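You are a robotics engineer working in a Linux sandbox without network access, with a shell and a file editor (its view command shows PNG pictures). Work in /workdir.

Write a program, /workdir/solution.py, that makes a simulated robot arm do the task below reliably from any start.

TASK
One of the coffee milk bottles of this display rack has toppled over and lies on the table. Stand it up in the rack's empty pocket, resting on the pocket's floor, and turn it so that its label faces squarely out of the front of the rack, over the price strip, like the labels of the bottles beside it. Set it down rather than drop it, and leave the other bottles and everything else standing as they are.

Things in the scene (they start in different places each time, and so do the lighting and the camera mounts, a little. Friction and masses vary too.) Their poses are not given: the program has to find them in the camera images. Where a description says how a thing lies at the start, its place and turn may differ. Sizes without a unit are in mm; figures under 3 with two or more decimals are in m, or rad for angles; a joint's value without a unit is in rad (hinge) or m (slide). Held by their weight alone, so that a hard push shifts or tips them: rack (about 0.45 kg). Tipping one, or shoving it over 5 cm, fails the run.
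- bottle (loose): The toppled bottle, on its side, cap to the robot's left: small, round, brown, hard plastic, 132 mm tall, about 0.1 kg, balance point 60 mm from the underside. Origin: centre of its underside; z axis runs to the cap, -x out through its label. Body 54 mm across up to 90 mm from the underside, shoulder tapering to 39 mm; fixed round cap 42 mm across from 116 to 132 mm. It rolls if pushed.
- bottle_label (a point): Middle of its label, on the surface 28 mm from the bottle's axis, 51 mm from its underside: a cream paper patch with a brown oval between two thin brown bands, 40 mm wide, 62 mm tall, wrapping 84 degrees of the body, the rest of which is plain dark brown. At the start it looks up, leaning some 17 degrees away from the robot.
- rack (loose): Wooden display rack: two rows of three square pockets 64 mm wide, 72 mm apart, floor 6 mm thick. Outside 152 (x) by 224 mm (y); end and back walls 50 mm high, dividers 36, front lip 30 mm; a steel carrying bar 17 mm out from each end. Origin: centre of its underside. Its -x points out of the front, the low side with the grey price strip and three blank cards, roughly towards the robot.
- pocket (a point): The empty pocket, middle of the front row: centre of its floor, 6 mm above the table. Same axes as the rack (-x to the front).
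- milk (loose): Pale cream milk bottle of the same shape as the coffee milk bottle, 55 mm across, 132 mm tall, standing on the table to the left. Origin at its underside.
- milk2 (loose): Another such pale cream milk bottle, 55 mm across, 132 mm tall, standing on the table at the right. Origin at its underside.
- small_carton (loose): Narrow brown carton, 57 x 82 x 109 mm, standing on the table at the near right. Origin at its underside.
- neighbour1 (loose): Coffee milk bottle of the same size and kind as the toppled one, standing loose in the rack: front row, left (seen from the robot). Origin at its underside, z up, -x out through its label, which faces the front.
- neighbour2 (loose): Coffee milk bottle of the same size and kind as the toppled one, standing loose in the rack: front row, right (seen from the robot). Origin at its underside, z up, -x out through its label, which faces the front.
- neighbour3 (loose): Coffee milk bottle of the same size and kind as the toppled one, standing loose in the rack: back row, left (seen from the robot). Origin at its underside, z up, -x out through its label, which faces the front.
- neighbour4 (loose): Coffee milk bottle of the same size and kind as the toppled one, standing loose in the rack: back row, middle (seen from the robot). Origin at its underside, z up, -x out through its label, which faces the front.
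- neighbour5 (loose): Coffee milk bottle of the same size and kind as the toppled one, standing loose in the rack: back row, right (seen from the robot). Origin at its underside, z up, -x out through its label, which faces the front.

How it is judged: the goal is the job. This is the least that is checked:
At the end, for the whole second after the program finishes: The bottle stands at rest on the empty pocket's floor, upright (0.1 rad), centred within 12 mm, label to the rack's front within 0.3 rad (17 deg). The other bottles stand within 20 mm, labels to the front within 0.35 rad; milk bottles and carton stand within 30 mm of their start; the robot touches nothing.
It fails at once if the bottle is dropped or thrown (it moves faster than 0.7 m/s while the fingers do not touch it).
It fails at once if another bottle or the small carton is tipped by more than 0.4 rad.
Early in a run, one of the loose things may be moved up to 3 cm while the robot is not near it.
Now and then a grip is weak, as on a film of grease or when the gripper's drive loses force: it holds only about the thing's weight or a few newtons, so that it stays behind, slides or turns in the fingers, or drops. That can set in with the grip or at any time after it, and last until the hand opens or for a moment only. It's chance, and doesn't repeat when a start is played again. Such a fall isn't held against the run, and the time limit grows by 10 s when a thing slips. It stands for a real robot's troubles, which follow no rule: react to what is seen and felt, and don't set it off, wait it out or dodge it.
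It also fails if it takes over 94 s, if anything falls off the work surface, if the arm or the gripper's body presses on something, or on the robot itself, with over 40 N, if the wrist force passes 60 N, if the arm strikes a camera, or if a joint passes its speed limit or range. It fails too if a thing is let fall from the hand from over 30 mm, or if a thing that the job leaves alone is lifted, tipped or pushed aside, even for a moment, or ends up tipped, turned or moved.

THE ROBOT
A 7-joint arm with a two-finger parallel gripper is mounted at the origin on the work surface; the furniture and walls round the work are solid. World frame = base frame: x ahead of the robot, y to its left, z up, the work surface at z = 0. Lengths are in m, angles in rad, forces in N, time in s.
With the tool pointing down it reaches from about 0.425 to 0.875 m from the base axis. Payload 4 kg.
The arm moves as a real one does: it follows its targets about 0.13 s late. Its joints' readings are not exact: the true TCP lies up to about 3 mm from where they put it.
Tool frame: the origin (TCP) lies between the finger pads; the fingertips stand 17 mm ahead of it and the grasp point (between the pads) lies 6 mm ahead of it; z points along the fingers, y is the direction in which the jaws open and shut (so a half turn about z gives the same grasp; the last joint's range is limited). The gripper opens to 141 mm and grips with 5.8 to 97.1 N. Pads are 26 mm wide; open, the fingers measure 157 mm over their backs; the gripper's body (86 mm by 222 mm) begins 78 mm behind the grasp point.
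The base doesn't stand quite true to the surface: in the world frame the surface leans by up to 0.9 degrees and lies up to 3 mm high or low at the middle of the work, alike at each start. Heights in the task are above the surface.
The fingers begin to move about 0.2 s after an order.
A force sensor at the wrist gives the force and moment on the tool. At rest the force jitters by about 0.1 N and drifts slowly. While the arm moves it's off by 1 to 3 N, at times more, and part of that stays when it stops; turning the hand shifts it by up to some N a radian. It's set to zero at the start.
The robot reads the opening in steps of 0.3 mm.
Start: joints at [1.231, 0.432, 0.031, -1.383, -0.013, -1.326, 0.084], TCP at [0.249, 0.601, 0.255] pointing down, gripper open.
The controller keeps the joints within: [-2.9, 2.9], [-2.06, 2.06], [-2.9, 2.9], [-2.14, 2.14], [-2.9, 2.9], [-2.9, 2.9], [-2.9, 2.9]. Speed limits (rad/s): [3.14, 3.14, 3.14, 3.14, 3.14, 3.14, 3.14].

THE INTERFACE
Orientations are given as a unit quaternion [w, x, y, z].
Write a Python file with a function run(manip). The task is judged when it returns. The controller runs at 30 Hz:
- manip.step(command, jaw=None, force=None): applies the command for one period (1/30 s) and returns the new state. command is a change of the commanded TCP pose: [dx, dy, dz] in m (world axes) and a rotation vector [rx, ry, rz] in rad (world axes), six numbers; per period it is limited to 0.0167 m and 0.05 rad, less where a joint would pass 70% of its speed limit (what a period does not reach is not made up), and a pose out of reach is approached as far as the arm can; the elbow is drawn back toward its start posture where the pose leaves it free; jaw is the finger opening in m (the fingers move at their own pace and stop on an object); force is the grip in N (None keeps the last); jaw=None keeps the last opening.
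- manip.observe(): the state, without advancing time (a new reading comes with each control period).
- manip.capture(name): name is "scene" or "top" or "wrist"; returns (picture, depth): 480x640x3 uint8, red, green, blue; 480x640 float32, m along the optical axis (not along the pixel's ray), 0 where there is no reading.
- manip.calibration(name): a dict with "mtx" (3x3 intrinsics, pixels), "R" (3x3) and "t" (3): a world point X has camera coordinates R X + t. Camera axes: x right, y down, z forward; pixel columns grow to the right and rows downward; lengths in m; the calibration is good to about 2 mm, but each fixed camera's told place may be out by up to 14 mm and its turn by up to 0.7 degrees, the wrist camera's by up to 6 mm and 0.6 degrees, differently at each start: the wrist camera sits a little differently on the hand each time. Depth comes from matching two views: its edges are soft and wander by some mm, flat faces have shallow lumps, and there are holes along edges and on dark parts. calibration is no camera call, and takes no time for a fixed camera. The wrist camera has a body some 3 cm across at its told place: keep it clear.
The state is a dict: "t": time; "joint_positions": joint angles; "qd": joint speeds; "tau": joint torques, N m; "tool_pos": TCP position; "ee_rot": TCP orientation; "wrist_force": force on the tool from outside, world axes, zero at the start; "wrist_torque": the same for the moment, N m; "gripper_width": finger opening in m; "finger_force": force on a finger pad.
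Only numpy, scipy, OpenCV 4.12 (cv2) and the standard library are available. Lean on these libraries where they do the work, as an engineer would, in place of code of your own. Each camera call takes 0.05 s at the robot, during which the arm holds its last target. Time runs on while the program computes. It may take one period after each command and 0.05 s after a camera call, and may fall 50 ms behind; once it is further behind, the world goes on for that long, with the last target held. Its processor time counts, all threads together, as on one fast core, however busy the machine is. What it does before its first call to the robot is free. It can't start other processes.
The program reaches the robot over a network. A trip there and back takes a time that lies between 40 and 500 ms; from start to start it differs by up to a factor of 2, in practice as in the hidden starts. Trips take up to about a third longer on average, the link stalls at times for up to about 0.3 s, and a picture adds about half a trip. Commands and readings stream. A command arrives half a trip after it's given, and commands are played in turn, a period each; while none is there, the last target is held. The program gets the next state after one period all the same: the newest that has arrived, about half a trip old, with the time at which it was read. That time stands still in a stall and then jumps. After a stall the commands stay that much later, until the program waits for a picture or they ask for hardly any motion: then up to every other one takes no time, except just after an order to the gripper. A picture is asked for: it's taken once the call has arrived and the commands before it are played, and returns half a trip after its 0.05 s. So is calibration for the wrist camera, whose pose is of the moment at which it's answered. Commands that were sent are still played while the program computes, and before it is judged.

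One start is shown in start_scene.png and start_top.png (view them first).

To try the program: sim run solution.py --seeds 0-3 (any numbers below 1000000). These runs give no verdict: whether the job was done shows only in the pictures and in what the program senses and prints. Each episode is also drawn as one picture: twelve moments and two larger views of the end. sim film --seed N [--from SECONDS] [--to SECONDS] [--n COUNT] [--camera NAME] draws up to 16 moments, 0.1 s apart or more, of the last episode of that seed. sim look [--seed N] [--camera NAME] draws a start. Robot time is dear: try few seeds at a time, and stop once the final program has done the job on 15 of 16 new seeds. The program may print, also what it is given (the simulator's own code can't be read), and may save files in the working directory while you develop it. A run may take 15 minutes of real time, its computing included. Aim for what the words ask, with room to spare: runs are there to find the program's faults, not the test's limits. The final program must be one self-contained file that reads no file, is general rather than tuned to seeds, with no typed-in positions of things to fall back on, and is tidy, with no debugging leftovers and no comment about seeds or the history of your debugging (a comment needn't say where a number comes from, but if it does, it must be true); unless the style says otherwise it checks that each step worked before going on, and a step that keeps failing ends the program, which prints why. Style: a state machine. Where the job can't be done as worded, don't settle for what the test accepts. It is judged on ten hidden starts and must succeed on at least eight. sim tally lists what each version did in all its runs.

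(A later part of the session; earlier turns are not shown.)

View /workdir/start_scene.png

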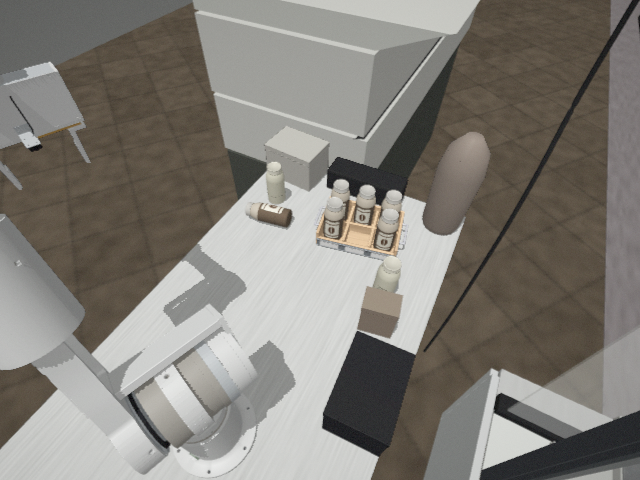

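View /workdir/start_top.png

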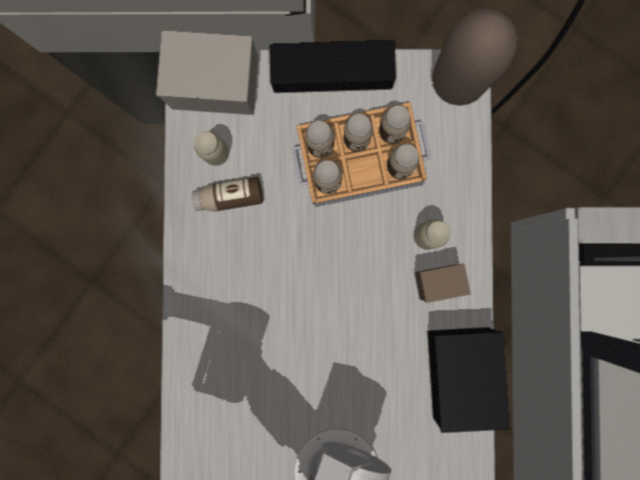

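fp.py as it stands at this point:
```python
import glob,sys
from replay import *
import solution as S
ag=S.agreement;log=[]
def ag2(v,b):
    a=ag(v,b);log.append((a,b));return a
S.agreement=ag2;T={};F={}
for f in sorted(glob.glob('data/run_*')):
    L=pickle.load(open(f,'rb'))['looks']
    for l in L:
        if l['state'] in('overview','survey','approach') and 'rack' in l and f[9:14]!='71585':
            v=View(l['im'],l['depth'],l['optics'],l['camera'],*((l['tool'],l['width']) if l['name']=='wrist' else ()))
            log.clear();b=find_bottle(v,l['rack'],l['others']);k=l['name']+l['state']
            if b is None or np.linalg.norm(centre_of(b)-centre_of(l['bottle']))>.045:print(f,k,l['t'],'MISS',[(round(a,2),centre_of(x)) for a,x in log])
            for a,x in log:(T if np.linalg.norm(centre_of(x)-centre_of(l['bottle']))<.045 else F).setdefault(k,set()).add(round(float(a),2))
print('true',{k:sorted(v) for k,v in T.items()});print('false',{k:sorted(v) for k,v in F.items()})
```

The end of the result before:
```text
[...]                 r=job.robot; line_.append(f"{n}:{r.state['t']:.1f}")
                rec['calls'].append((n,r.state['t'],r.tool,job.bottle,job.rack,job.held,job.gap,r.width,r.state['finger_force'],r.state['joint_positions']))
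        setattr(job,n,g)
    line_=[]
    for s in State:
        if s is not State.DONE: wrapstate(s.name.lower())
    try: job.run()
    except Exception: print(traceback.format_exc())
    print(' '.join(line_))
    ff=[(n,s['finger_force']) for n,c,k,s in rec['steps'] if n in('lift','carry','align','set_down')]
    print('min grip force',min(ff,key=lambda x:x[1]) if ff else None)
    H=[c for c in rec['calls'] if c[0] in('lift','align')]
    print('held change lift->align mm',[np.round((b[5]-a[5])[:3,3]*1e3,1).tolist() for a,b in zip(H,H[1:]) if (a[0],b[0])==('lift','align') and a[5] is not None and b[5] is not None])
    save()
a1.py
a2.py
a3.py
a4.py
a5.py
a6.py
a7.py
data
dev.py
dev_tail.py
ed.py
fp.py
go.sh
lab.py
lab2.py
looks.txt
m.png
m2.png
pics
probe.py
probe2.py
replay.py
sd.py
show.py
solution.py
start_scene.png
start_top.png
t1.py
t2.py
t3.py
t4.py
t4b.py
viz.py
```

```bash
cd /workdir && sed -n 362,720p solution.py
```

```bash
cd /workdir && sed -n 720,1070p solution.py
```

```text
                return
        raise StepFailed("the jaws did not open")

    def look(self, name="wrist"):
        if name != "wrist":
            optics, camera = self._told_camera(name)
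            return View(*self.manip.capture(name), optics, np.linalg.inv(self.table) @ camera)
        self.wait(0.3)
        picture, depth = self.manip.capture(name)
        self.state = self.manip.observe()
        # The arm rests a little off its target, partly for good and partly in passing: learn a share of that.
        far_off = distance_between(self.goal, self.tool) > 0.01 or angle_between(self.goal, self.tool) > 0.03
        self.target = line(self.target, self._world_tool(), 6)[-1 if far_off else 2]
        return self.wrist_view(picture, depth)

    def wrist_view(self, picture, depth):
        return View(picture, depth, self.optics, self.tool @ self.mount, self.tool, self.width)


# -------------------------------------------------------------------------- perception

class View:
    """One picture, and its depth as points. Smeared edges and the robot are left out."""

    def __init__(self, picture, depth, optics, camera, tool=None, opening=None):
        self.picture, self.depth, self.optics, self.camera = picture, depth, optics, camera
        self.tolerance = 0.005 if tool is None else 0.0025     # of a point from the surface it is on
        stride = 1 if tool is None else 2
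        filled = cv2.medianBlur(depth, 3)
        jump = cv2.morphologyEx(filled, cv2.MORPH_GRADIENT, np.ones((3, 3), np.uint8))
        good = (depth > 0) & (jump < 8 * depth / optics[0, 0]) & (np.abs(depth - filled) < 0.01)
        rows, columns = np.multiply(np.nonzero(good[::stride, ::stride]), stride)
        rays = np.c_[columns, rows, np.ones(len(rows))] @ np.linalg.inv(optics).T
        points = transform(camera, rays * depth[rows, columns, None])
        keep = (points[:, 2] > -0.06) & (np.hypot(points[:, 0], points[:, 1]) > BASE_RADIUS)
        points = points[keep]
        if tool is not None:
            x, y, z = transform(np.linalg.inv(tool), points).T
            beyond_pad = np.abs(y) - opening / 2
            on_finger = (np.abs(x) < PAD_HALF_WIDTH + 0.014) & (z < FINGERTIP + 0.02)
            on_finger &= (beyond_pad > -0.003) & (beyond_pad < 0.025)
            points = points[~on_finger & (z > BODY_BOX[1, 2] + 0.008)]
        self.points = points

    def project(self, points):
        """Pixel columns, pixel rows, and how far behind each point the picture shows a surface.

        That distance is 0 where there is no reading, and -1 outside the picture.
        """
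        local = transform(np.linalg.inv(self.camera), points)
        u, v = (local @ self.optics.T)[:, :2].T / np.maximum(local[:, 2], 1e-3)
        seen = ndimage.map_coordinates(self.depth, [v, u], order=0, cval=-1)
        return u, v, np.select([seen > 0, seen < 0], [seen - local[:, 2], -1.0], 0.0)

    def table_plane(self):
        """The unit normal of the work surface, and a point in the middle of it."""
        points = self.points[np.abs(self.points[:, 2]) < 0.04][::7]
        if len(points) < 200:
            raise StepFailed("the table is not in view")
        basis = np.c_[points[:, :2], np.ones(len(points))]
        plane = np.array([0, 0, np.median(points[:, 2])])
        for band in (0.012, 0.006, 0.004, 0.003):
            near = np.abs(basis @ plane - points[:, 2]) < band
            plane = np.linalg.lstsq(basis[near], points[near, 2], rcond=None)[0]
        return unit(np.r_[-plane[:2], 1]), points[near].mean(axis=0)

    def move(self, correction):
        self.camera, self.points = correction @ self.camera, transform(correction, self.points)
        return self

    def levelled(self):
        """Correct the camera's pose so that the table it sees is z = 0."""
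        normal, middle = self.table_plane()
        rotation, eye = swing(normal, UP), self.camera[:3, 3]
        correction = pose(rotation, eye - rotation @ eye)
        return self.move(shifted(correction, -transform(correction, middle[None])[0, 2] * UP))

    def floor_near(self, place):
        """Height at which this picture shows the table round a place."""
        flat = self.points[np.abs(self.points[:, 2]) < 0.008]
        if len(flat) < 300:
            return 0.0
        nearest = np.argsort(np.linalg.norm(flat[:, :2] - place[:2], axis=1))[:3000]
        return np.median(flat[nearest, 2])


def mount_error(view, tool, opening):
    """By how much the wrist camera sees the finger pads off their true place in the tool frame."""
    rows, columns = np.nonzero((view.depth > 0) & (view.depth < 0.25))
    rays = np.c_[columns, rows, np.ones(len(rows))] @ np.linalg.inv(view.optics).T
    x, y, z = transform(np.linalg.inv(tool) @ view.camera, rays * view.depth[rows, columns, None]).T
    finger = (np.abs(np.abs(y) - opening / 2) < 0.015) & (np.abs(x) < 0.022) & (z > -0.06) & (z < 0.005)
    x, y, z = x[finger], y[finger], z[finger]
    face = (z > -0.025) & (np.abs(x) < 0.005)
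    left, right = np.median(y[face & (y > 0)]), np.median(y[face & (y < 0)])
    behind_face = np.abs(y - (left + right) / 2) - (left - right) / 2
    dx = np.median(x[(behind_face > 0.002) & (behind_face < 0.007) & (z > -0.025)]) - PAD_HALF_WIDTH
    rear = (behind_face > 0.0008) & (behind_face < 0.0022) & (np.abs(x - dx) < 0.008) & (z < -0.02)
    error = np.array([dx, (left + right) / 2, np.median(z[rear]) - PAD_REAR])
    if not np.linalg.norm(error) < 0.012:
        raise StepFailed("the wrist camera does not see the finger pads where they should be")
    return error


def thinned(points, count):
    return points[np.linspace(0, len(points) - 1, min(count, len(points))).astype(int)]


def clusters(points, cell=0.004):
    """Groups of points that are connected, seen from above."""
    if len(points) == 0:
        return []
    cells = ((points[:, :2] - points[:, :2].min(axis=0)) / cell).astype(int) + 1
    grid = np.zeros(cells.max(axis=0) + 2, bool)
    grid[tuple(cells.T)] = True
    labels, count = ndimage.label(ndimage.binary_dilation(grid))
    labels = labels[tuple(cells.T)]
    return [points[labels == label] for label in range(1, count + 1)]


def find_caps(view):
    """Places (x, y) of the standing bottles, from their round tops."""
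    tops = view.points[np.abs(view.points[:, 2] - BOTTLE_HEIGHT - 0.005) < 0.013]
    caps = []
    for group in clusters(tops):
        if len(group) > 40:
            flat = group[group[:, 2] > np.percentile(group[:, 2], 70) - 0.004, :2]
            spread = np.sqrt(np.abs(np.linalg.eigvalsh(np.cov(flat.T))))
            if 0.5 * CAP_RADIUS < 2 * spread[0] and 2 * spread[1] < 1.2 * CAP_RADIUS:
                caps.append(flat.mean(axis=0))
    return np.reshape(caps, (-1, 2))


def rack_from_caps(caps, guess=None):
    """The rack's pose that explains the most caps, near the guess if there is one."""
    best, best_score = None, 2.0
    for (a, b), (c, d) in product(permutations(caps, 2), permutations(NEIGHBOURS[:, :2], 2)):
        if abs(np.linalg.norm(b - a) - np.linalg.norm(d - c)) > 0.012:
            continue
        yaw = wrap(np.arctan2(*(b - a)[::-1]) - np.arctan2(*(d - c)[::-1]))
        if abs(yaw) > np.pi / 2:
            continue
        rotation = turn(UP, yaw)
        rack = pose(rotation, np.r_[(a + b - rotation[:2, :2] @ (c + d)) / 2, 0])
        if guess is not None and (distance_between(rack, guess) > 0.06 or angle_between(rack, guess) > 0.4):
            continue
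        misses = np.linalg.norm(transform(rack, NEIGHBOURS)[:, None, :2] - caps, axis=2).min(axis=1)
        score = np.clip(1 - (misses / 0.015) ** 2, 0, 1).sum()
        if score > best_score:
            best, best_score = rack, score
    return best


def board_distance(local):
    """Signed distance of points in the rack's frame from its boards."""
    centres = np.c_[BOARDS[:, :2], BOARDS[:, 4] / 2]
    halves = np.c_[BOARDS[:, 2:4], BOARDS[:, 4] / 2]
    excess = np.abs(local[:, None] - centres) - halves
    return (np.linalg.norm(np.maximum(excess, 0), axis=2) + np.minimum(excess.max(axis=2), 0)).min(axis=1)


def fit_rack(view, guess):
    """The rack's pose from its walls and dividers, or None if too little of them fits."""
    local = transform(np.linalg.inv(guess), view.points)
    local = local[np.all(np.abs(local - (0, 0, 0.034)) < (0.086, 0.120, 0.021), axis=1)]
    bottles = np.vstack([NEIGHBOURS, POCKET])[:, :2]
    local = thinned(local[np.linalg.norm(local[:, None, :2] - bottles, axis=2).min(axis=1) > 0.030], 700)
    if len(local) < 150:
        return None

    def offset(p):
        return pose(turn(UP, p[3]), p[:3])

    fit = least_squares(lambda p: board_distance(transform(np.linalg.inv(offset(p)), local)), np.zeros(4),
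                        x_scale=(1, 1, 1, 10), loss="cauchy", f_scale=0.001, xtol=1e-3, max_nfev=25)
    return guess @ offset(fit.x) if np.mean(np.abs(fit.fun) < 0.002) > 0.7 else None


def bottle_distance(local):
    """Distance of points in the bottle's frame from its surface."""
    flat = np.c_[np.hypot(local[:, 0], local[:, 1]), local[:, 2]][:, None] - OUTLINE[:-1]
    edges = np.diff(OUTLINE, axis=0)
    along = np.clip(np.sum(flat * edges, axis=2) / np.sum(edges ** 2, axis=1), 0, 1)
    gaps = np.linalg.norm(flat - along[..., None] * edges, axis=2).min(axis=1)
    inside = (flat[:, 0, 0] < np.interp(local[:, 2], *OUTLINE[1:-1, ::-1].T, left=0, right=0))
    return np.where(inside, -gaps, gaps)


def fit_bottle(points, guess, tolerance, firmness=0.0):
    """The pose near the guess that fits the points, and the share of them that it explains.

    The turn about the axis stays that of the guess; firmness holds the axis to the guess's.
    """
    local = thinned(transform(np.linalg.inv(guess), points), 500)
    middle = local.mean(axis=0)

    def offset(p):
        rotation = Rotation.from_rotvec([p[3], p[4], 0]).as_matrix()
        return pose(rotation, middle + p[:3] - rotation @ middle)

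    def residuals(p):
        return np.r_[bottle_distance(transform(np.linalg.inv(offset(p)), local)), np.repeat(firmness * p[3:], 50)]

    fit = least_squares(residuals, np.zeros(5), x_scale=(1, 1, 1, 20, 20), loss="soft_l1",
                        f_scale=0.4 * tolerance, xtol=1e-3, max_nfev=25)
    return guess @ offset(fit.x), np.mean(np.abs(fit.fun[:len(local)]) < tolerance)


def loose_points(view, rack, others):
    """Points that belong neither to the table, nor to the rack, nor to the other bottles."""
    points = view.points[(view.points[:, 2] > OFF_TABLE) & (view.points[:, 2] < 0.33)]
    local = transform(np.linalg.inv(rack), points)
    on_rack = np.all(np.abs(local) < (0.088, 0.142, 0.058), axis=1)
    on_rack &= np.linalg.norm(local[:, :2] - POCKET[:2], axis=1) > 0.028
    on_rack &= (np.abs(local[:, 1]) < 0.12) | (np.abs(local[:, 0]) < 0.06)
    points = points[~on_rack]
    return points[np.linalg.norm(points[:, None, :2] - others, axis=2).min(axis=1) > 0.036]


def agreement(view, bottle):
    """The share of a supposed bottle's outline in the picture that has the depth it should have."""
    run = np.linspace(0, len(OUTLINE) - 1, 8 * (len(OUTLINE) - 1) + 1)
    outline = np.stack([np.interp(run, np.arange(len(OUTLINE)), values) for values in OUTLINE.T], axis=1)
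    (radius, height), (outward, upward) = (outline[1:] + outline[:-1]).T / 2, np.diff(outline, axis=0).T
    turns = bottle[:3, :3] @ turn(UP, np.radians(np.arange(0, 360, 10)))
    points = (np.c_[radius, 0 * radius, height] @ turns.mT + bottle[:3, 3]).reshape(-1, 3)
    areas = (radius[:, None] * np.c_[upward, 0 * radius, -outward] @ turns.mT).reshape(-1, 3)
    weights = np.maximum(np.sum(areas * (view.camera[:3, 3] - points), axis=1), 0)
    return np.average(np.abs(view.project(points)[2]) < 2 * view.tolerance, weights=weights)


def bottle_in(view, group):
    """The bottle's pose, if the group of points could be the bottle."""
    if len(group) < 60 or np.ptp(group, axis=0).max() > 0.16:
        return None
    middle = pose(position=group.mean(axis=0) - (0.016 + BOTTLE_HEIGHT / 2) * UP)
    long_axis = np.linalg.eigh(np.cov(group.T))[1][:, -1]
    guesses = [pointed(middle, long_axis), pointed(middle, -long_axis)]
    top = np.percentile(group[:, 2], 95)
    if top > 0.1:
        guesses.append(pose(position=group[group[:, 2] > top - 0.01].mean(axis=0) - BOTTLE_HEIGHT * UP))
    fits = [fit_bottle(thinned(group, 250), guess, view.tolerance) for guess in guesses]
    errors = [np.minimum(np.abs(bottle_distance(transform(np.linalg.inv(b), group))), 0.005).mean() for b, _ in fits]
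    bottle, share = fits[np.argmin(errors)]
    enough = np.ptp(group @ bottle[:3, 2]) > (0.02 if is_standing(bottle) else 0.10)
    supported = -0.012 < lowest_point(bottle) < 0.06 and bottle[2, 2] > -0.5
    return bottle if enough and supported and share > 0.75 and agreement(view, bottle) > 0.55 else None


def find_bottle(view, rack, others, toppled=False):
    """Search a whole picture for the one bottle that is not among the others, and is toppled if so asked."""
    found = [bottle_in(view, group) for group in clusters(loose_points(view, rack, others))]
    found = [bottle for bottle in found if bottle is not None and not (toppled and is_standing(bottle))
             and np.linalg.norm(others - centre_of(bottle)[:2], axis=1).min() > 0.045]
    return max(found, key=lambda bottle: agreement(view, bottle), default=None)


def track_bottle(view, rack, others, guesses, firmness=0.0):
    """The bottle's pose near one of the guesses, tried in turn, or None."""
    points = loose_points(view, rack, others)
    for guess in guesses:
        bottle, share = guess, 0.0
        for band in (0.030, 0.012):
            near = points[np.linalg.norm(points - centre_of(bottle), axis=1) < 0.11]
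            near = near[bottle_distance(transform(np.linalg.inv(bottle), near)) < band]
            if len(near) < 80:
                break
            bottle, share = fit_bottle(near, bottle, view.tolerance, firmness)
        else:
            if share > 0.85:
                return bottle
    return None


def read_label(view, bottle):
    """What the view tells of the label, and the bottle's pose turned so that -x runs out through it.

    The side of the bottle is unrolled and compared with the label's pattern at every turn.
    """
    step, pitch = np.radians(2), 0.002
    angle, height = np.meshgrid(np.arange(-np.pi, np.pi, step), np.arange(0.016, 0.085, pitch))
    normals = np.stack([-np.cos(angle), -np.sin(angle), 0 * angle], axis=-1)
    u, v, behind = view.project(transform(bottle, (BODY_RADIUS * normals + height[..., None] * UP).reshape(-1, 3)))
    eye = transform(np.linalg.inv(bottle), view.camera[None, :3, 3])[0] - 0.051 * UP
    distance, offset = np.linalg.norm(eye), np.hypot(*eye[:2])
    squareness = (offset - BODY_RADIUS) / distance      # 1 from abeam, 0 along the bottle
    facing = (normals @ eye - BODY_RADIUS) / max(offset - BODY_RADIUS, 1e-3)
    weight = (behind > -HIDDEN).reshape(angle.shape) * np.clip(facing - 0.4, 0, 0.3)
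    if squareness < 0.15 or np.count_nonzero(weight) < 400:
        return Label.UNCLEAR, bottle
    weight /= weight.sum()
    pale = 2.0 * view.picture[..., 2] - view.picture[..., 0]    # high for cream, low for brown and wood
    shade = ndimage.map_coordinates(pale, [v, u], order=1).reshape(angle.shape)
    shade -= np.sum(weight * shade)

    def correlate(image, pattern):
        return np.fft.irfft(np.fft.rfft(image) * np.fft.rfft(pattern).conj()).sum(axis=-2)

    pixel = distance / view.optics[0, 0]
    across = np.abs(angle) * BODY_RADIUS
    along = np.abs(height - 0.051 - np.arange(-2, 3)[:, None, None] * 0.0012 / squareness)   # five heights are tried
    oval = (np.hypot(across / 0.009, along / 0.013) < 1) & (across > 0.001)
    patterns = (np.abs(angle) < np.radians(42)) & (along < 0.031) & (np.abs(along - 0.022) > 0.0015) & ~oval
    patterns = ndimage.gaussian_filter(patterns.astype(float), (0, 0.5 + 0.6 * pixel / squareness / pitch, 2))
    cream = correlate(weight, patterns)
    variance = correlate(weight, patterns ** 2) - cream ** 2 + 0.005
    contrast = correlate(weight * shade, patterns) / variance
    match = contrast * np.sqrt(variance / (np.sum(weight * shade ** 2) + 1e-9))
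    best = np.unravel_index(np.argmax(match), match.shape)
    square = squareness > 0.45
    if match[best] > 0.68 and contrast[best] > 25 and cream[best] > 0.1:
        return (Label.CLEAR if square else Label.GLIMPSED), bottle @ pose(turn(UP, best[1] * step))
    if square and cream[:, 0].min() > 0.2 and contrast[:, 0].max() < 15:
        return Label.MISSING, bottle @ pose(turn(UP, np.angle(-np.sum(weight * np.exp(1j * angle)))))
    return Label.UNCLEAR, bottle


def with_label_of(bottle, earlier):
    """The bottle turned about its axis to carry its label as an earlier pose did."""
    return pose(swing(earlier[:3, 2], bottle[:3, 2]) @ earlier[:3, :3], bottle[:3, 3])


# ---------------------------------------------------------------------------- planning

class Map:
    """What stands on and round the table, as solid columns on a grid."""

    CELL, LAYER, ORIGIN, SHAPE = 0.004, 0.005, np.array([-0.1, -0.55]), (300, 330)

    def __init__(self, table_points, obstacle_points, standing):
        outline = cv2.convexHull(np.c_[self._cells(table_points)[::-1]].astype(np.int32))
        table = cv2.fillConvexPoly(np.zeros(self.SHAPE, np.uint8), outline, 1)
        self.inset = self._distances(table)
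        self.heights = np.zeros(self.SHAPE, np.float32)
        np.maximum.at(self.heights, self._cells(obstacle_points), obstacle_points[:, 2])
        self.heights = np.minimum(self.heights, ndimage.rank_filter(self.heights, -3, size=3))     # drop specks
        self._add_column(np.zeros(2), 0.17, 0.4)    # the robot's base
        for place in standing:
            self._add_column(place, BODY_RADIUS, BOTTLE_HEIGHT + 0.004)
        self.layers = {}

    def _add_column(self, place, radius, height):
        row, column = map(int, self._cells(place))
        disc = cv2.circle(np.zeros(self.SHAPE, np.float32), (column, row), round(radius / self.CELL), height, -1)
        self.heights = np.maximum(self.heights, disc)

    def _cells(self, points):
        cells = np.rint((points[..., :2] - self.ORIGIN) / self.CELL).astype(int)
        return tuple(np.clip(cells[..., k], 0, self.SHAPE[k] - 1) for k in range(2))

    def _distances(self, free):
        return cv2.distanceTransform(free.astype(np.uint8), cv2.DIST_L2, 5) * self.CELL

    def room(self, points):
        """Level distance from each point to the nearest thing that reaches up to it."""
        cells = self._cells(points)
        levels = np.clip(points[..., 2] / self.LAYER, 0, 80).astype(int)
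        levels = np.where(levels > 32, levels // 8 * 8, levels)
        out = np.empty(levels.shape)
```

```text
        out = np.empty(levels.shape)
        for level in np.flatnonzero(np.bincount(levels.ravel())):
            if level not in self.layers:
                self.layers[level] = self._distances(self.heights <= level * self.LAYER)
            chosen = levels == level
            out[chosen] = self.layers[level][cells[0][chosen], cells[1][chosen]]
        return out

    def edge_distance(self, points):
        return self.inset[self._cells(points)]

    def clearance(self, frames, balls, headroom=0.008):
        """For each pose, the least gap between a shape and the things; negative if it is in the table."""
        points = transform(frames, balls[:, :3])
        points[..., 2] -= balls[:, 3]
        gaps = self.room(points - headroom * UP) - balls[:, 3]
        return np.where(points[..., 2].min(axis=-1) < 0.005, -1.0, gaps.min(axis=-1))


BOTTLE_BALLS = np.array([(0, 0, z, BODY_RADIUS) for z in np.linspace(BODY_RADIUS, 0.105, 4)]
                        + [(0.019 * x, 0.019 * y, z, 0.008) for x, y in ((1, 0), (0, 1), (-1, 0), (0, -1))
                           for z in (0.008, 0.124)])


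@dataclass
class Transfer:
    grip: np.ndarray        # the tool in the bottle's frame
    way: np.ndarray         # the bottle's poses, from lifted to above its new place
    opening: float          # of the jaws as they approach
    width: float            # of the jaws on the bottle
    to_pocket: bool = False


class Planner:
    """Searches for grips and ways that the arm can reach and that keep clear of the map."""

    def __init__(self, world, camera):
        self.world = world
        self.hands = {opening: hand_shape(opening, camera) for opening in (FULL_OPENING, WIDE_OPENING, NARROW_OPENING)}

    def hand_room(self, tools, opening, **options):
        return self.world.clearance(tools, self.hands[opening], **options)

    def hand_fits(self, tools, opening, margin=MARGIN, slack=0.0):
        return reachable(tools, slack) & (self.hand_room(tools, opening) > margin)

    def transit(self, start, end, opening):
        """A free way for the empty hand: up as far as needed, across in joint space, and down."""
        for height in (0.0, 0.2, 0.26, 0.32, SURVEY_HEIGHT):
            ends = np.array([shifted(tool, max(0.0, height - tool[2, 3]) * UP) for tool in (start, end)])
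            across = tools_for(np.linspace(*joints_for(ends), 30))
            rise = np.linspace(*ends[:, 2, 3], 30) - across[:, 2, 3]
            across = shifted(across, rise[:, None] * UP)
            if self.hand_room(across, opening, headroom=0.025).min() > 0.025 and reachable(across[1:-1]).all():
                break
        return np.concatenate([line(start, ends[0]), across[1:-1], line(ends[1], end)])

    def lookout(self, grasp, opening):
        """A pose drawn back from the grasp, clear of things even if they have shifted a little."""
        back = shifted(grasp, -(0.07 if grasp[2, 3] > 0.1 else 0.12) * grasp[:3, 2])
        for rise in (0.02, 0.04, 0.06, 0.08):
            tool = shifted(back, rise * UP)
            if self.hand_room(tool[None], opening, headroom=0.025)[0] > 0.045:
                break
        return tool

    def approach(self, start, grasp, opening):
        """The way from the lookout into the grasp: straight if that is free, else ending downwards."""
        straight = line(start, grasp)
        if self.hand_room(straight, opening).min() > 2 * MARGIN:
            return straight
        above = shifted(grasp, (start[2, 3] - grasp[2, 3]) * UP)
        return np.concatenate([line(start, above), line(above, grasp)])

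    @staticmethod
    def side_grip(bottle, height, slant, roll, side):
        """Jaws across a lying bottle, the hand slanted towards its cap and rolled about its axis.

        Side picks the side for the camera. A rolled grip is shallower, to keep the lower finger off the table.
        """
        slant, roll = np.radians([slant, roll])
        axis = bottle[:3, 2]
        top = turn(axis, roll) @ unit(UP - axis * axis[2])
        z = -np.cos(slant) * top - np.sin(slant) * axis
        x = side * (np.sin(slant) * top - np.cos(slant) * axis)
        depth = (FINGERTIP - GRASP_POINT) * np.cos(slant) + PAD_HALF_WIDTH * abs(np.sin(slant))
        place = bottle[:3, 3] + height * axis + (depth - 0.008 if roll else 0.0) * top
        return np.linalg.inv(bottle) @ pose(np.c_[x, np.cross(z, x), z], place - GRASP_POINT * z)

    def free_spots(self):
        """Places well inside the table at which the hand can take a standing bottle from above."""
        x, y = np.meshgrid(np.arange(0.2, 0.7, 0.03), np.arange(-0.4, 0.4, 0.03))
        spots = np.c_[x.ravel(), y.ravel(), np.zeros(x.size)]
        radius = np.linalg.norm(spots, axis=1)
        spots = spots[(radius > 0.44) & (radius < 0.66) & (self.world.edge_distance(spots) > 0.09)
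                      & (self.world.room(spots) > BODY_RADIUS + 0.035)]
        if len(spots) == 0:
            raise StepFailed("there is no free spot on the table")
        return spots

    def _spot_costs(self, spots, bottle, rack):
        front = transform(rack, np.array([[-0.15, 0, 0]]))[0]
        return (0.5 * np.linalg.norm(spots - centre_of(bottle), axis=1) + 0.3 * np.linalg.norm(spots - front, axis=1)
                - np.minimum(self.world.room(spots), 0.14) - 1.5 * np.minimum(self.world.edge_distance(spots), 0.18))

    def _side_transfer(self, bottle, grips, targets, costs):
        """The first transfer with a free way, in the order of the grips and then of the targets' costs."""
        lifted = shifted(bottle, TABLE_LIFT * UP)
        grips = np.array([self.side_grip(bottle, *spec) for spec in grips])
        for grip in grips[self.hand_fits(bottle @ grips, WIDE_OPENING)][:12]:
            spins = np.abs(joints_for(targets @ grip)[:, 6] - joints_for(bottle[None] @ grip)[0, 6])
            order = np.argsort(costs + 0.02 * (angle_between(targets, bottle) + spins))
            order = order[reachable(targets[order] @ grip) & (spins[order] < 4.0)][:150]
            room = self.hand_room(targets[order] @ grip, WIDE_OPENING, headroom=0.015 + TABLE_LIFT)
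            for target in targets[order[room > 0.03][:8]]:
                for way in self._table_ways(lifted, target):
                    if self._is_free(way, grip):
                        return Transfer(grip, way, WIDE_OPENING, 2 * (CAP_RADIUS if grip[2, 3] > 0.1 else BODY_RADIUS))
        return None

    def _is_free(self, way, grip):
        """Hand and bottle keep well clear of things, or at least draw away from what they start near."""
        tools = way @ grip
        if not followable(np.concatenate([tools, at_height(way[-1:], 0) @ grip])):
            return False
        drawn = 0.1 * distance_between(tools, tools[0]) - 0.004
        rooms = self.hand_room(tools, WIDE_OPENING), self.world.clearance(way, BOTTLE_BALLS)
        return all(np.all(room > np.minimum(0.02, room[0] + drawn)) for room in rooms)

    @staticmethod
    def _table_ways(start, end):
        """Ways for the bottle low over the table: turning as it travels, or drawing clear first."""
        middle = pose(position=BOTTLE_HEIGHT / 2 * UP)
        first, last = start @ middle, end @ middle
        travel = (last[:3, 3] - first[:3, 3]) * (1, 1, 0)
        inwards = -0.08 * unit(first[:3, 3] * (1, 1, 0))
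        for ahead in (np.zeros(3), travel, inwards, -inwards):
            via = shifted(first, ahead)
            way = np.concatenate([line(first, via, 8), line(via, last, 20)[1:]]) @ np.linalg.inv(middle)
            yield at_height(way, np.linspace(lowest_point(start), TABLE_LIFT, len(way)))

    def stand_up(self, bottle, rack):
        """Stand a lying bottle on a free spot."""
        spots = self.free_spots()
        yaws = turn(UP, np.arange(0, 2 * np.pi, np.pi / 8))
        targets = pose(yaws[None], spots[:, None] + TABLE_LIFT * UP).reshape(-1, 4, 4)
        costs = np.repeat(self._spot_costs(spots, bottle, rack), len(yaws))
        grips = [(height, slant, roll, side) for roll in (0, -15, 15) for side in (1, -1) for height, slant in
                 ((0.068, 40), (0.068, 30), (0.072, 50), (0.060, 20), (0.082, 50), (0.082, 58), (0.052, 15))]
        return self._side_transfer(bottle, grips, targets, costs)

    def lay_in_the_open(self, bottle, rack):
        """Move a lying bottle to an open spot, best with its cap to the left, where it can be stood up."""
        spots = self.free_spots()
        flat = pointed(bottle, unit(bottle[:3, 2] * (1, 1, 0)))
        headings = np.radians(np.arange(-90, 180, 22.5))
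        rotations = turn(UP, headings - np.arctan2(flat[1, 2], flat[0, 2])) @ flat[:3, :3]
        targets = pose(rotations[None], spots[:, None] - rotations[:, :, 2] * BOTTLE_HEIGHT / 2).reshape(-1, 4, 4)
        costs = self._spot_costs(spots, bottle, rack) - 2 * np.minimum(self.world.room(spots + 0.06 * UP), 0.17)
        costs = (costs[:, None] + 0.12 * np.abs(headings - np.radians(80))).ravel()
        next_grasps = at_height(targets, 0) @ self.side_grip(flat, 0.068, 40, 0, 1)
        costs += 0.2 * ~self.hand_fits(next_grasps, WIDE_OPENING, margin=2 * MARGIN)
        grips = [(height, slant, roll, side) for roll in (0, -15, 15) for height in (0.060, 0.045, 0.080, 0.030)
                 for slant in (0, -20, 20, -35, 35, -48, 50) for side in (1, -1)]
        grips += [(0.128, slant, 0, side) for slant in (0, 25, 45, 58) for side in (1, -1)]
        return self._side_transfer(bottle, grips, at_height(targets, TABLE_LIFT), costs)

    def _route(self, start, end, lift):
        """A level route (x, y) over the table that keeps the upright bottle clear of things, without a long detour."""
        if np.linalg.norm(end - start) < 0.02:
            return np.array([start, end])
        cell = 0.006
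        low = np.floor((np.minimum(start, end) - 0.18 - end) / cell)
        high = np.ceil((np.maximum(start, end) + 0.18 - end) / cell)
        grid = np.stack(np.meshgrid(*map(np.arange, low, high), indexing="ij"), axis=-1)
        index = np.arange(grid[..., 0].size).reshape(grid.shape[:2])
        places = end + cell * grid.reshape(-1, 2)
        gap = self.world.room(np.c_[places, np.full(len(places), lift - 0.002)]) - BODY_RADIUS
        over_bottles = self.world.room(np.c_[places, np.full(len(places), 0.07)]) < BODY_RADIUS
        toll = 1 + 30 * np.clip(1 - gap / 0.04, 0, 1) ** 2 + 2 * over_bottles
        in_reach = np.linalg.norm(places, axis=1) > min(0.402, np.linalg.norm(start) - cell)
        usable = in_reach & (gap > 0.011) & (self.world.edge_distance(places) > 0.04)
        links = [(index[:-1], index[1:], 1), (index[:, :-1], index[:, 1:], 1),
                 (index[:-1, :-1], index[1:, 1:], 2 ** 0.5), (index[:-1, 1:], index[1:, :-1], 2 ** 0.5)]
        a, b, length = (np.concatenate(part) for part in
                        zip(*[(a.ravel(), b.ravel(), np.full(a.size, length)) for a, b, length in links]))
        free = usable[a] & usable[b]
        graph = sparse.csr_matrix(((length * (toll[a] + toll[b]))[free], (a[free], b[free])), (index.size,) * 2)
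        node, last = (np.argmin(np.linalg.norm(places - place, axis=1)) for place in (start, end))
        onward = dijkstra(graph, directed=False, indices=last, return_predecessors=True)[1]
        route = [start]
        while node != last:
            node = onward[node]
            if node < 0:
                return None
            route.append(places[node])
        if np.linalg.norm(np.diff(route, axis=0), axis=1).sum() > 1.4 * np.linalg.norm(end - start) + 0.15:
            return None
        return ndimage.gaussian_filter1d(np.array([start] * 4 + route + [end] * 4), 1.5, axis=0, mode="nearest")

    @staticmethod
    def _cap_grips(bottle, pocket, tool):
        """Grips on the cap that can be reached at both ends, the easiest first, each with the turn it takes."""
        yaws, leans = (grid.ravel() for grid in np.meshgrid(np.radians(np.arange(0, 360, 15)), (0, -0.25, 0.25)))
        grips = pose(turn(UP, yaws) @ turn(EX, np.pi) @ turn(EY, leans),
                     (CAP_GRIP_HEIGHT + 0.01 * np.abs(leans))[:, None] * UP) @ pose(position=-GRASP_POINT * UP)
        now = joints_for(tool[None])[0, 6]
        first, last = joints_for(bottle @ grips)[:, 6], joints_for(pocket @ grips)[:, 6]
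        spins = wrap(yaw_of(pocket) - yaw_of(pointed(bottle, UP)) + last - first) - (last - first)
        costs = 0.5 * np.abs(first - now) + np.abs(spins) + 0.3 * np.maximum(first ** 2, last ** 2) + 20 * np.abs(leans)
        order = np.argsort(costs)
        order = order[reachable(bottle @ grips[order]) & reachable(pocket @ grips[order])][:20]
        return list(zip(grips[order], spins[order]))

    def into_pocket(self, bottle, rack, tool):
        """Take the standing bottle by its cap, and turn its label to the front on the way."""
        pocket = pocket_of(rack)
        upright = pointed(bottle, UP)[:3, :3]
        grips = self._cap_grips(bottle, pocket, tool)
        share = np.linspace(0, 1, 60)
        for lift in RACK_LIFTS:
            route = self._route(bottle[:2, 3], pocket[:2, 3], lift)
            if route is None:
                continue
            x, y = (np.interp(share, np.linspace(0, 1, len(route)), values) for values in route.T)
            lifted = shifted(bottle, (lift - bottle[2, 3]) * UP)
            for grip, spin in grips:
                way = pose(turn(UP, spin * np.minimum(share / 0.85, 1)) @ upright, np.c_[x, y, np.full_like(x, lift)])
                way = np.concatenate([line(lifted, way[0], 4), way])
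                tools = np.concatenate([bottle[None], way]) @ grip
                if followable(tools) and self.hand_room(tools, NARROW_OPENING).min() > MARGIN / 2:
                    roomy = self.hand_room(tools[:1], WIDE_OPENING)[0] > MARGIN
                    opening = WIDE_OPENING if roomy else NARROW_OPENING
                    return Transfer(grip, way, opening, 2 * CAP_RADIUS, to_pocket=True)
        return None


# ----------------------------------------------------------------------- state machine

class State(Enum):
    OVERVIEW = auto()
    SURVEY = auto()
    PLAN = auto()
    APPROACH = auto()
    GRASP = auto()
    LIFT = auto()
    CARRY = auto()
    ALIGN = auto()
    SET_DOWN = auto()
    RELEASE = auto()
    RECOVER = auto()
    DONE = auto()


class Job:
    """One method per state. It returns the next state, or raises StepFailed, which leads to RECOVER."""

    def __init__(self, manip):
        self.robot = Robot(manip)
        self.home = self.robot.tool
        self.table_points = None
        self.obstacles = None
        self.planner = None
        self.rack = None
        self.others = None      # places (x, y) of the bottles that are to stay where they are
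        self.bottle = None      # its pose as last known
        self.label_known = False
        self.held = None        # its pose in the tool frame, while it is in the hand
        self.gap = None         # between the held bottle and what it is to rest on
        self.transfer = None
        self.plans = 0

    def run(self):
        state, failures = State.OVERVIEW, Counter()
        while state is not State.DONE:
            try:
                state = getattr(self, state.name.lower())()
            except StepFailed as problem:
                failures[state] += 1
                self.report(f"{state.name} failed: {problem}")
                if failures[state] >= MAX_FAILURES or self.plans > MAX_PLANS:
                    self.report(f"Giving up, as {state.name} keeps failing: {problem}")
                    return
                state = State.OVERVIEW if self.planner is None else State.RECOVER
        self.report("Done: the bottle stands in the pocket with its label to the front.")

    def report(self, text):
        print(f"[{self.robot.state['t']:5.1f} s] {text}")

    # ---- helpers

    def leave_alone(self, caps):
        """Add the standing bottles that are not yet known to the others."""
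        new = np.linalg.norm(caps[:, None] - self.others, axis=2).min(axis=1) > 0.04
        self.others = np.vstack([self.others, caps[new]])

    def update_rack_and_others(self, view):
        """Follow the rack and the standing bottles, any of which may have been moved a little."""
        caps = find_caps(view)
        guess = rack_from_caps(caps, self.rack)
        rack = fit_rack(view, self.rack if guess is None else guess)
        if rack is not None and (guess is not None or distance_between(rack, self.rack) < 0.008):
            self.rack = rack
        elif guess is not None:
            self.rack = guess
        self.others[:len(NEIGHBOURS)] = transform(self.rack, NEIGHBOURS)[:, :2]
        for other in self.others[len(NEIGHBOURS):]:
            misses = np.linalg.norm(caps - other, axis=1)
            if len(caps) and misses.min() < 0.045:
                other[:] = caps[np.argmin(misses)]

    def without_bottle(self, points, band):
        near = np.flatnonzero(np.linalg.norm(points - centre_of(self.bottle), axis=1) < 0.1)
        on_bottle = bottle_distance(transform(np.linalg.inv(self.bottle), points[near])) < band
        return np.delete(points, near[on_bottle], axis=0)

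    def update_map(self, view):
        """Add what the view shows, and forget what it shows to be gone."""
        unseen = view.project(self.obstacles)[2] < -HIDDEN
        points = np.vstack([self.obstacles[unseen], view.points[view.points[:, 2] > OFF_TABLE]])
        self.obstacles = self.without_bottle(points, 0.012)
        self.planner = Planner(Map(self.table_points, self.obstacles, self.others), self.robot.mount[:3, 3])

    def adopt(self, bottle, view):
        """Take over a new pose of the bottle, with the label where the view shows it, or else where it was."""
        self.bottle = with_label_of(bottle, self.bottle)
        self.update_label(view, self.bottle)

    def update_label(self, view, bottle):
        """Read the label off the bottle where the view has it; a glimpse does not overrule what is known."""
        sighting, bottle = read_label(view, bottle)
        if sighting in (Label.CLEAR, Label.MISSING) or (sighting is Label.GLIMPSED and not self.label_known):
            self.bottle = with_label_of(self.bottle, bottle)
            self.label_known = sighting is not Label.MISSING
        return sighting

    def view_from_fixed(self, name):
        """A fixed camera's view, shifted to agree with the wrist camera on the table and the rack."""
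        view = self.robot.look(name).levelled()
        rack = rack_from_caps(find_caps(view), self.rack)
        return view if rack is None else view.move(pose(position=(self.rack - rack)[:3, 3] * (1, 1, 0)))

    def read_label_from_the_side(self):
        """Read the standing bottle's label with the scene camera."""
        view = self.view_from_fixed("scene")
        bottle = track_bottle(view, self.rack, self.others, [pointed(self.bottle, UP)], firmness=0.1)
        return Label.UNCLEAR if bottle is None else self.update_label(view, bottle)

    def find_with_fixed_cameras(self):
        for name in ("top", "scene"):
            bottle = find_bottle(self.view_from_fixed(name), self.rack, self.others)
```

```bash
cd /workdir && sed -i 's/agreement(view, bottle) > 0.55/agreement(view, bottle) > 0.45/' solution.py && (time python3 fp.py) 2>&1 | tail -15; python3 t4.py 2>&1 | tail -4; awk 'length>120' solution.py | wc -l; python3 -m pyflakes solution.py 2>&1 | head
```

```text
data/run_12064.pkl wristapproach 6.3333 MISS []
data/run_12064.pkl wristapproach 8.0333 MISS []
true {'topoverview': [0.79, 0.8, 0.84, 0.85, 0.87, 0.88, 0.89, 0.9, 0.95], 'wristoverview': [0.87, 0.88, 0.89, 0.9, 0.91, 0.93], 'wristsurvey': [0.5, 0.56, 0.6, 0.61, 0.62, 0.64, 0.65, 0.66, 0.68, 0.69, 0.7, 0.74, 0.76, 0.78, 0.8, 0.81, 0.82, 0.83, 0.86, 0.87, 0.88, 0.89, 0.91, 0.92], 'wristapproach': [0.61, 0.62, 0.63, 0.64, 0.65, 0.67, 0.68, 0.69, 0.7, 0.73, 0.74, 0.79, 0.89, 0.9, 0.91, 0.92, 0.93, 0.94, 0.95, 0.96], 'scenesurvey': [0.71, 0.77, 0.82, 0.84, 0.85, 0.86, 0.87, 0.88, 0.89, 0.9, 0.96]}
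false {'wristapproach': [0.11, 0.31, 0.32, 0.4], 'wristsurvey': [0.01, 0.05, 0.14, 0.25, 0.28, 0.3, 0.32]}

real	0m22.436s
user	0m43.626s
sys	0m0.211s
Counter({'S P48': 93, ('g', 40, 1): 83, 'L S P48': 15, ('g', 40, -1): 14, 'S P160': 6, ('g', 50, 1): 5, 'S P64': 5, ('g', 30, 1): 5, ('g', 58, -1): 4, ('g', 30, -1): 4, ('g', 20, -1): 4, ('g', 15, -1): 1, 'L S P160': 1}) 0.04264026338671876 0.2329824389999997
0
```

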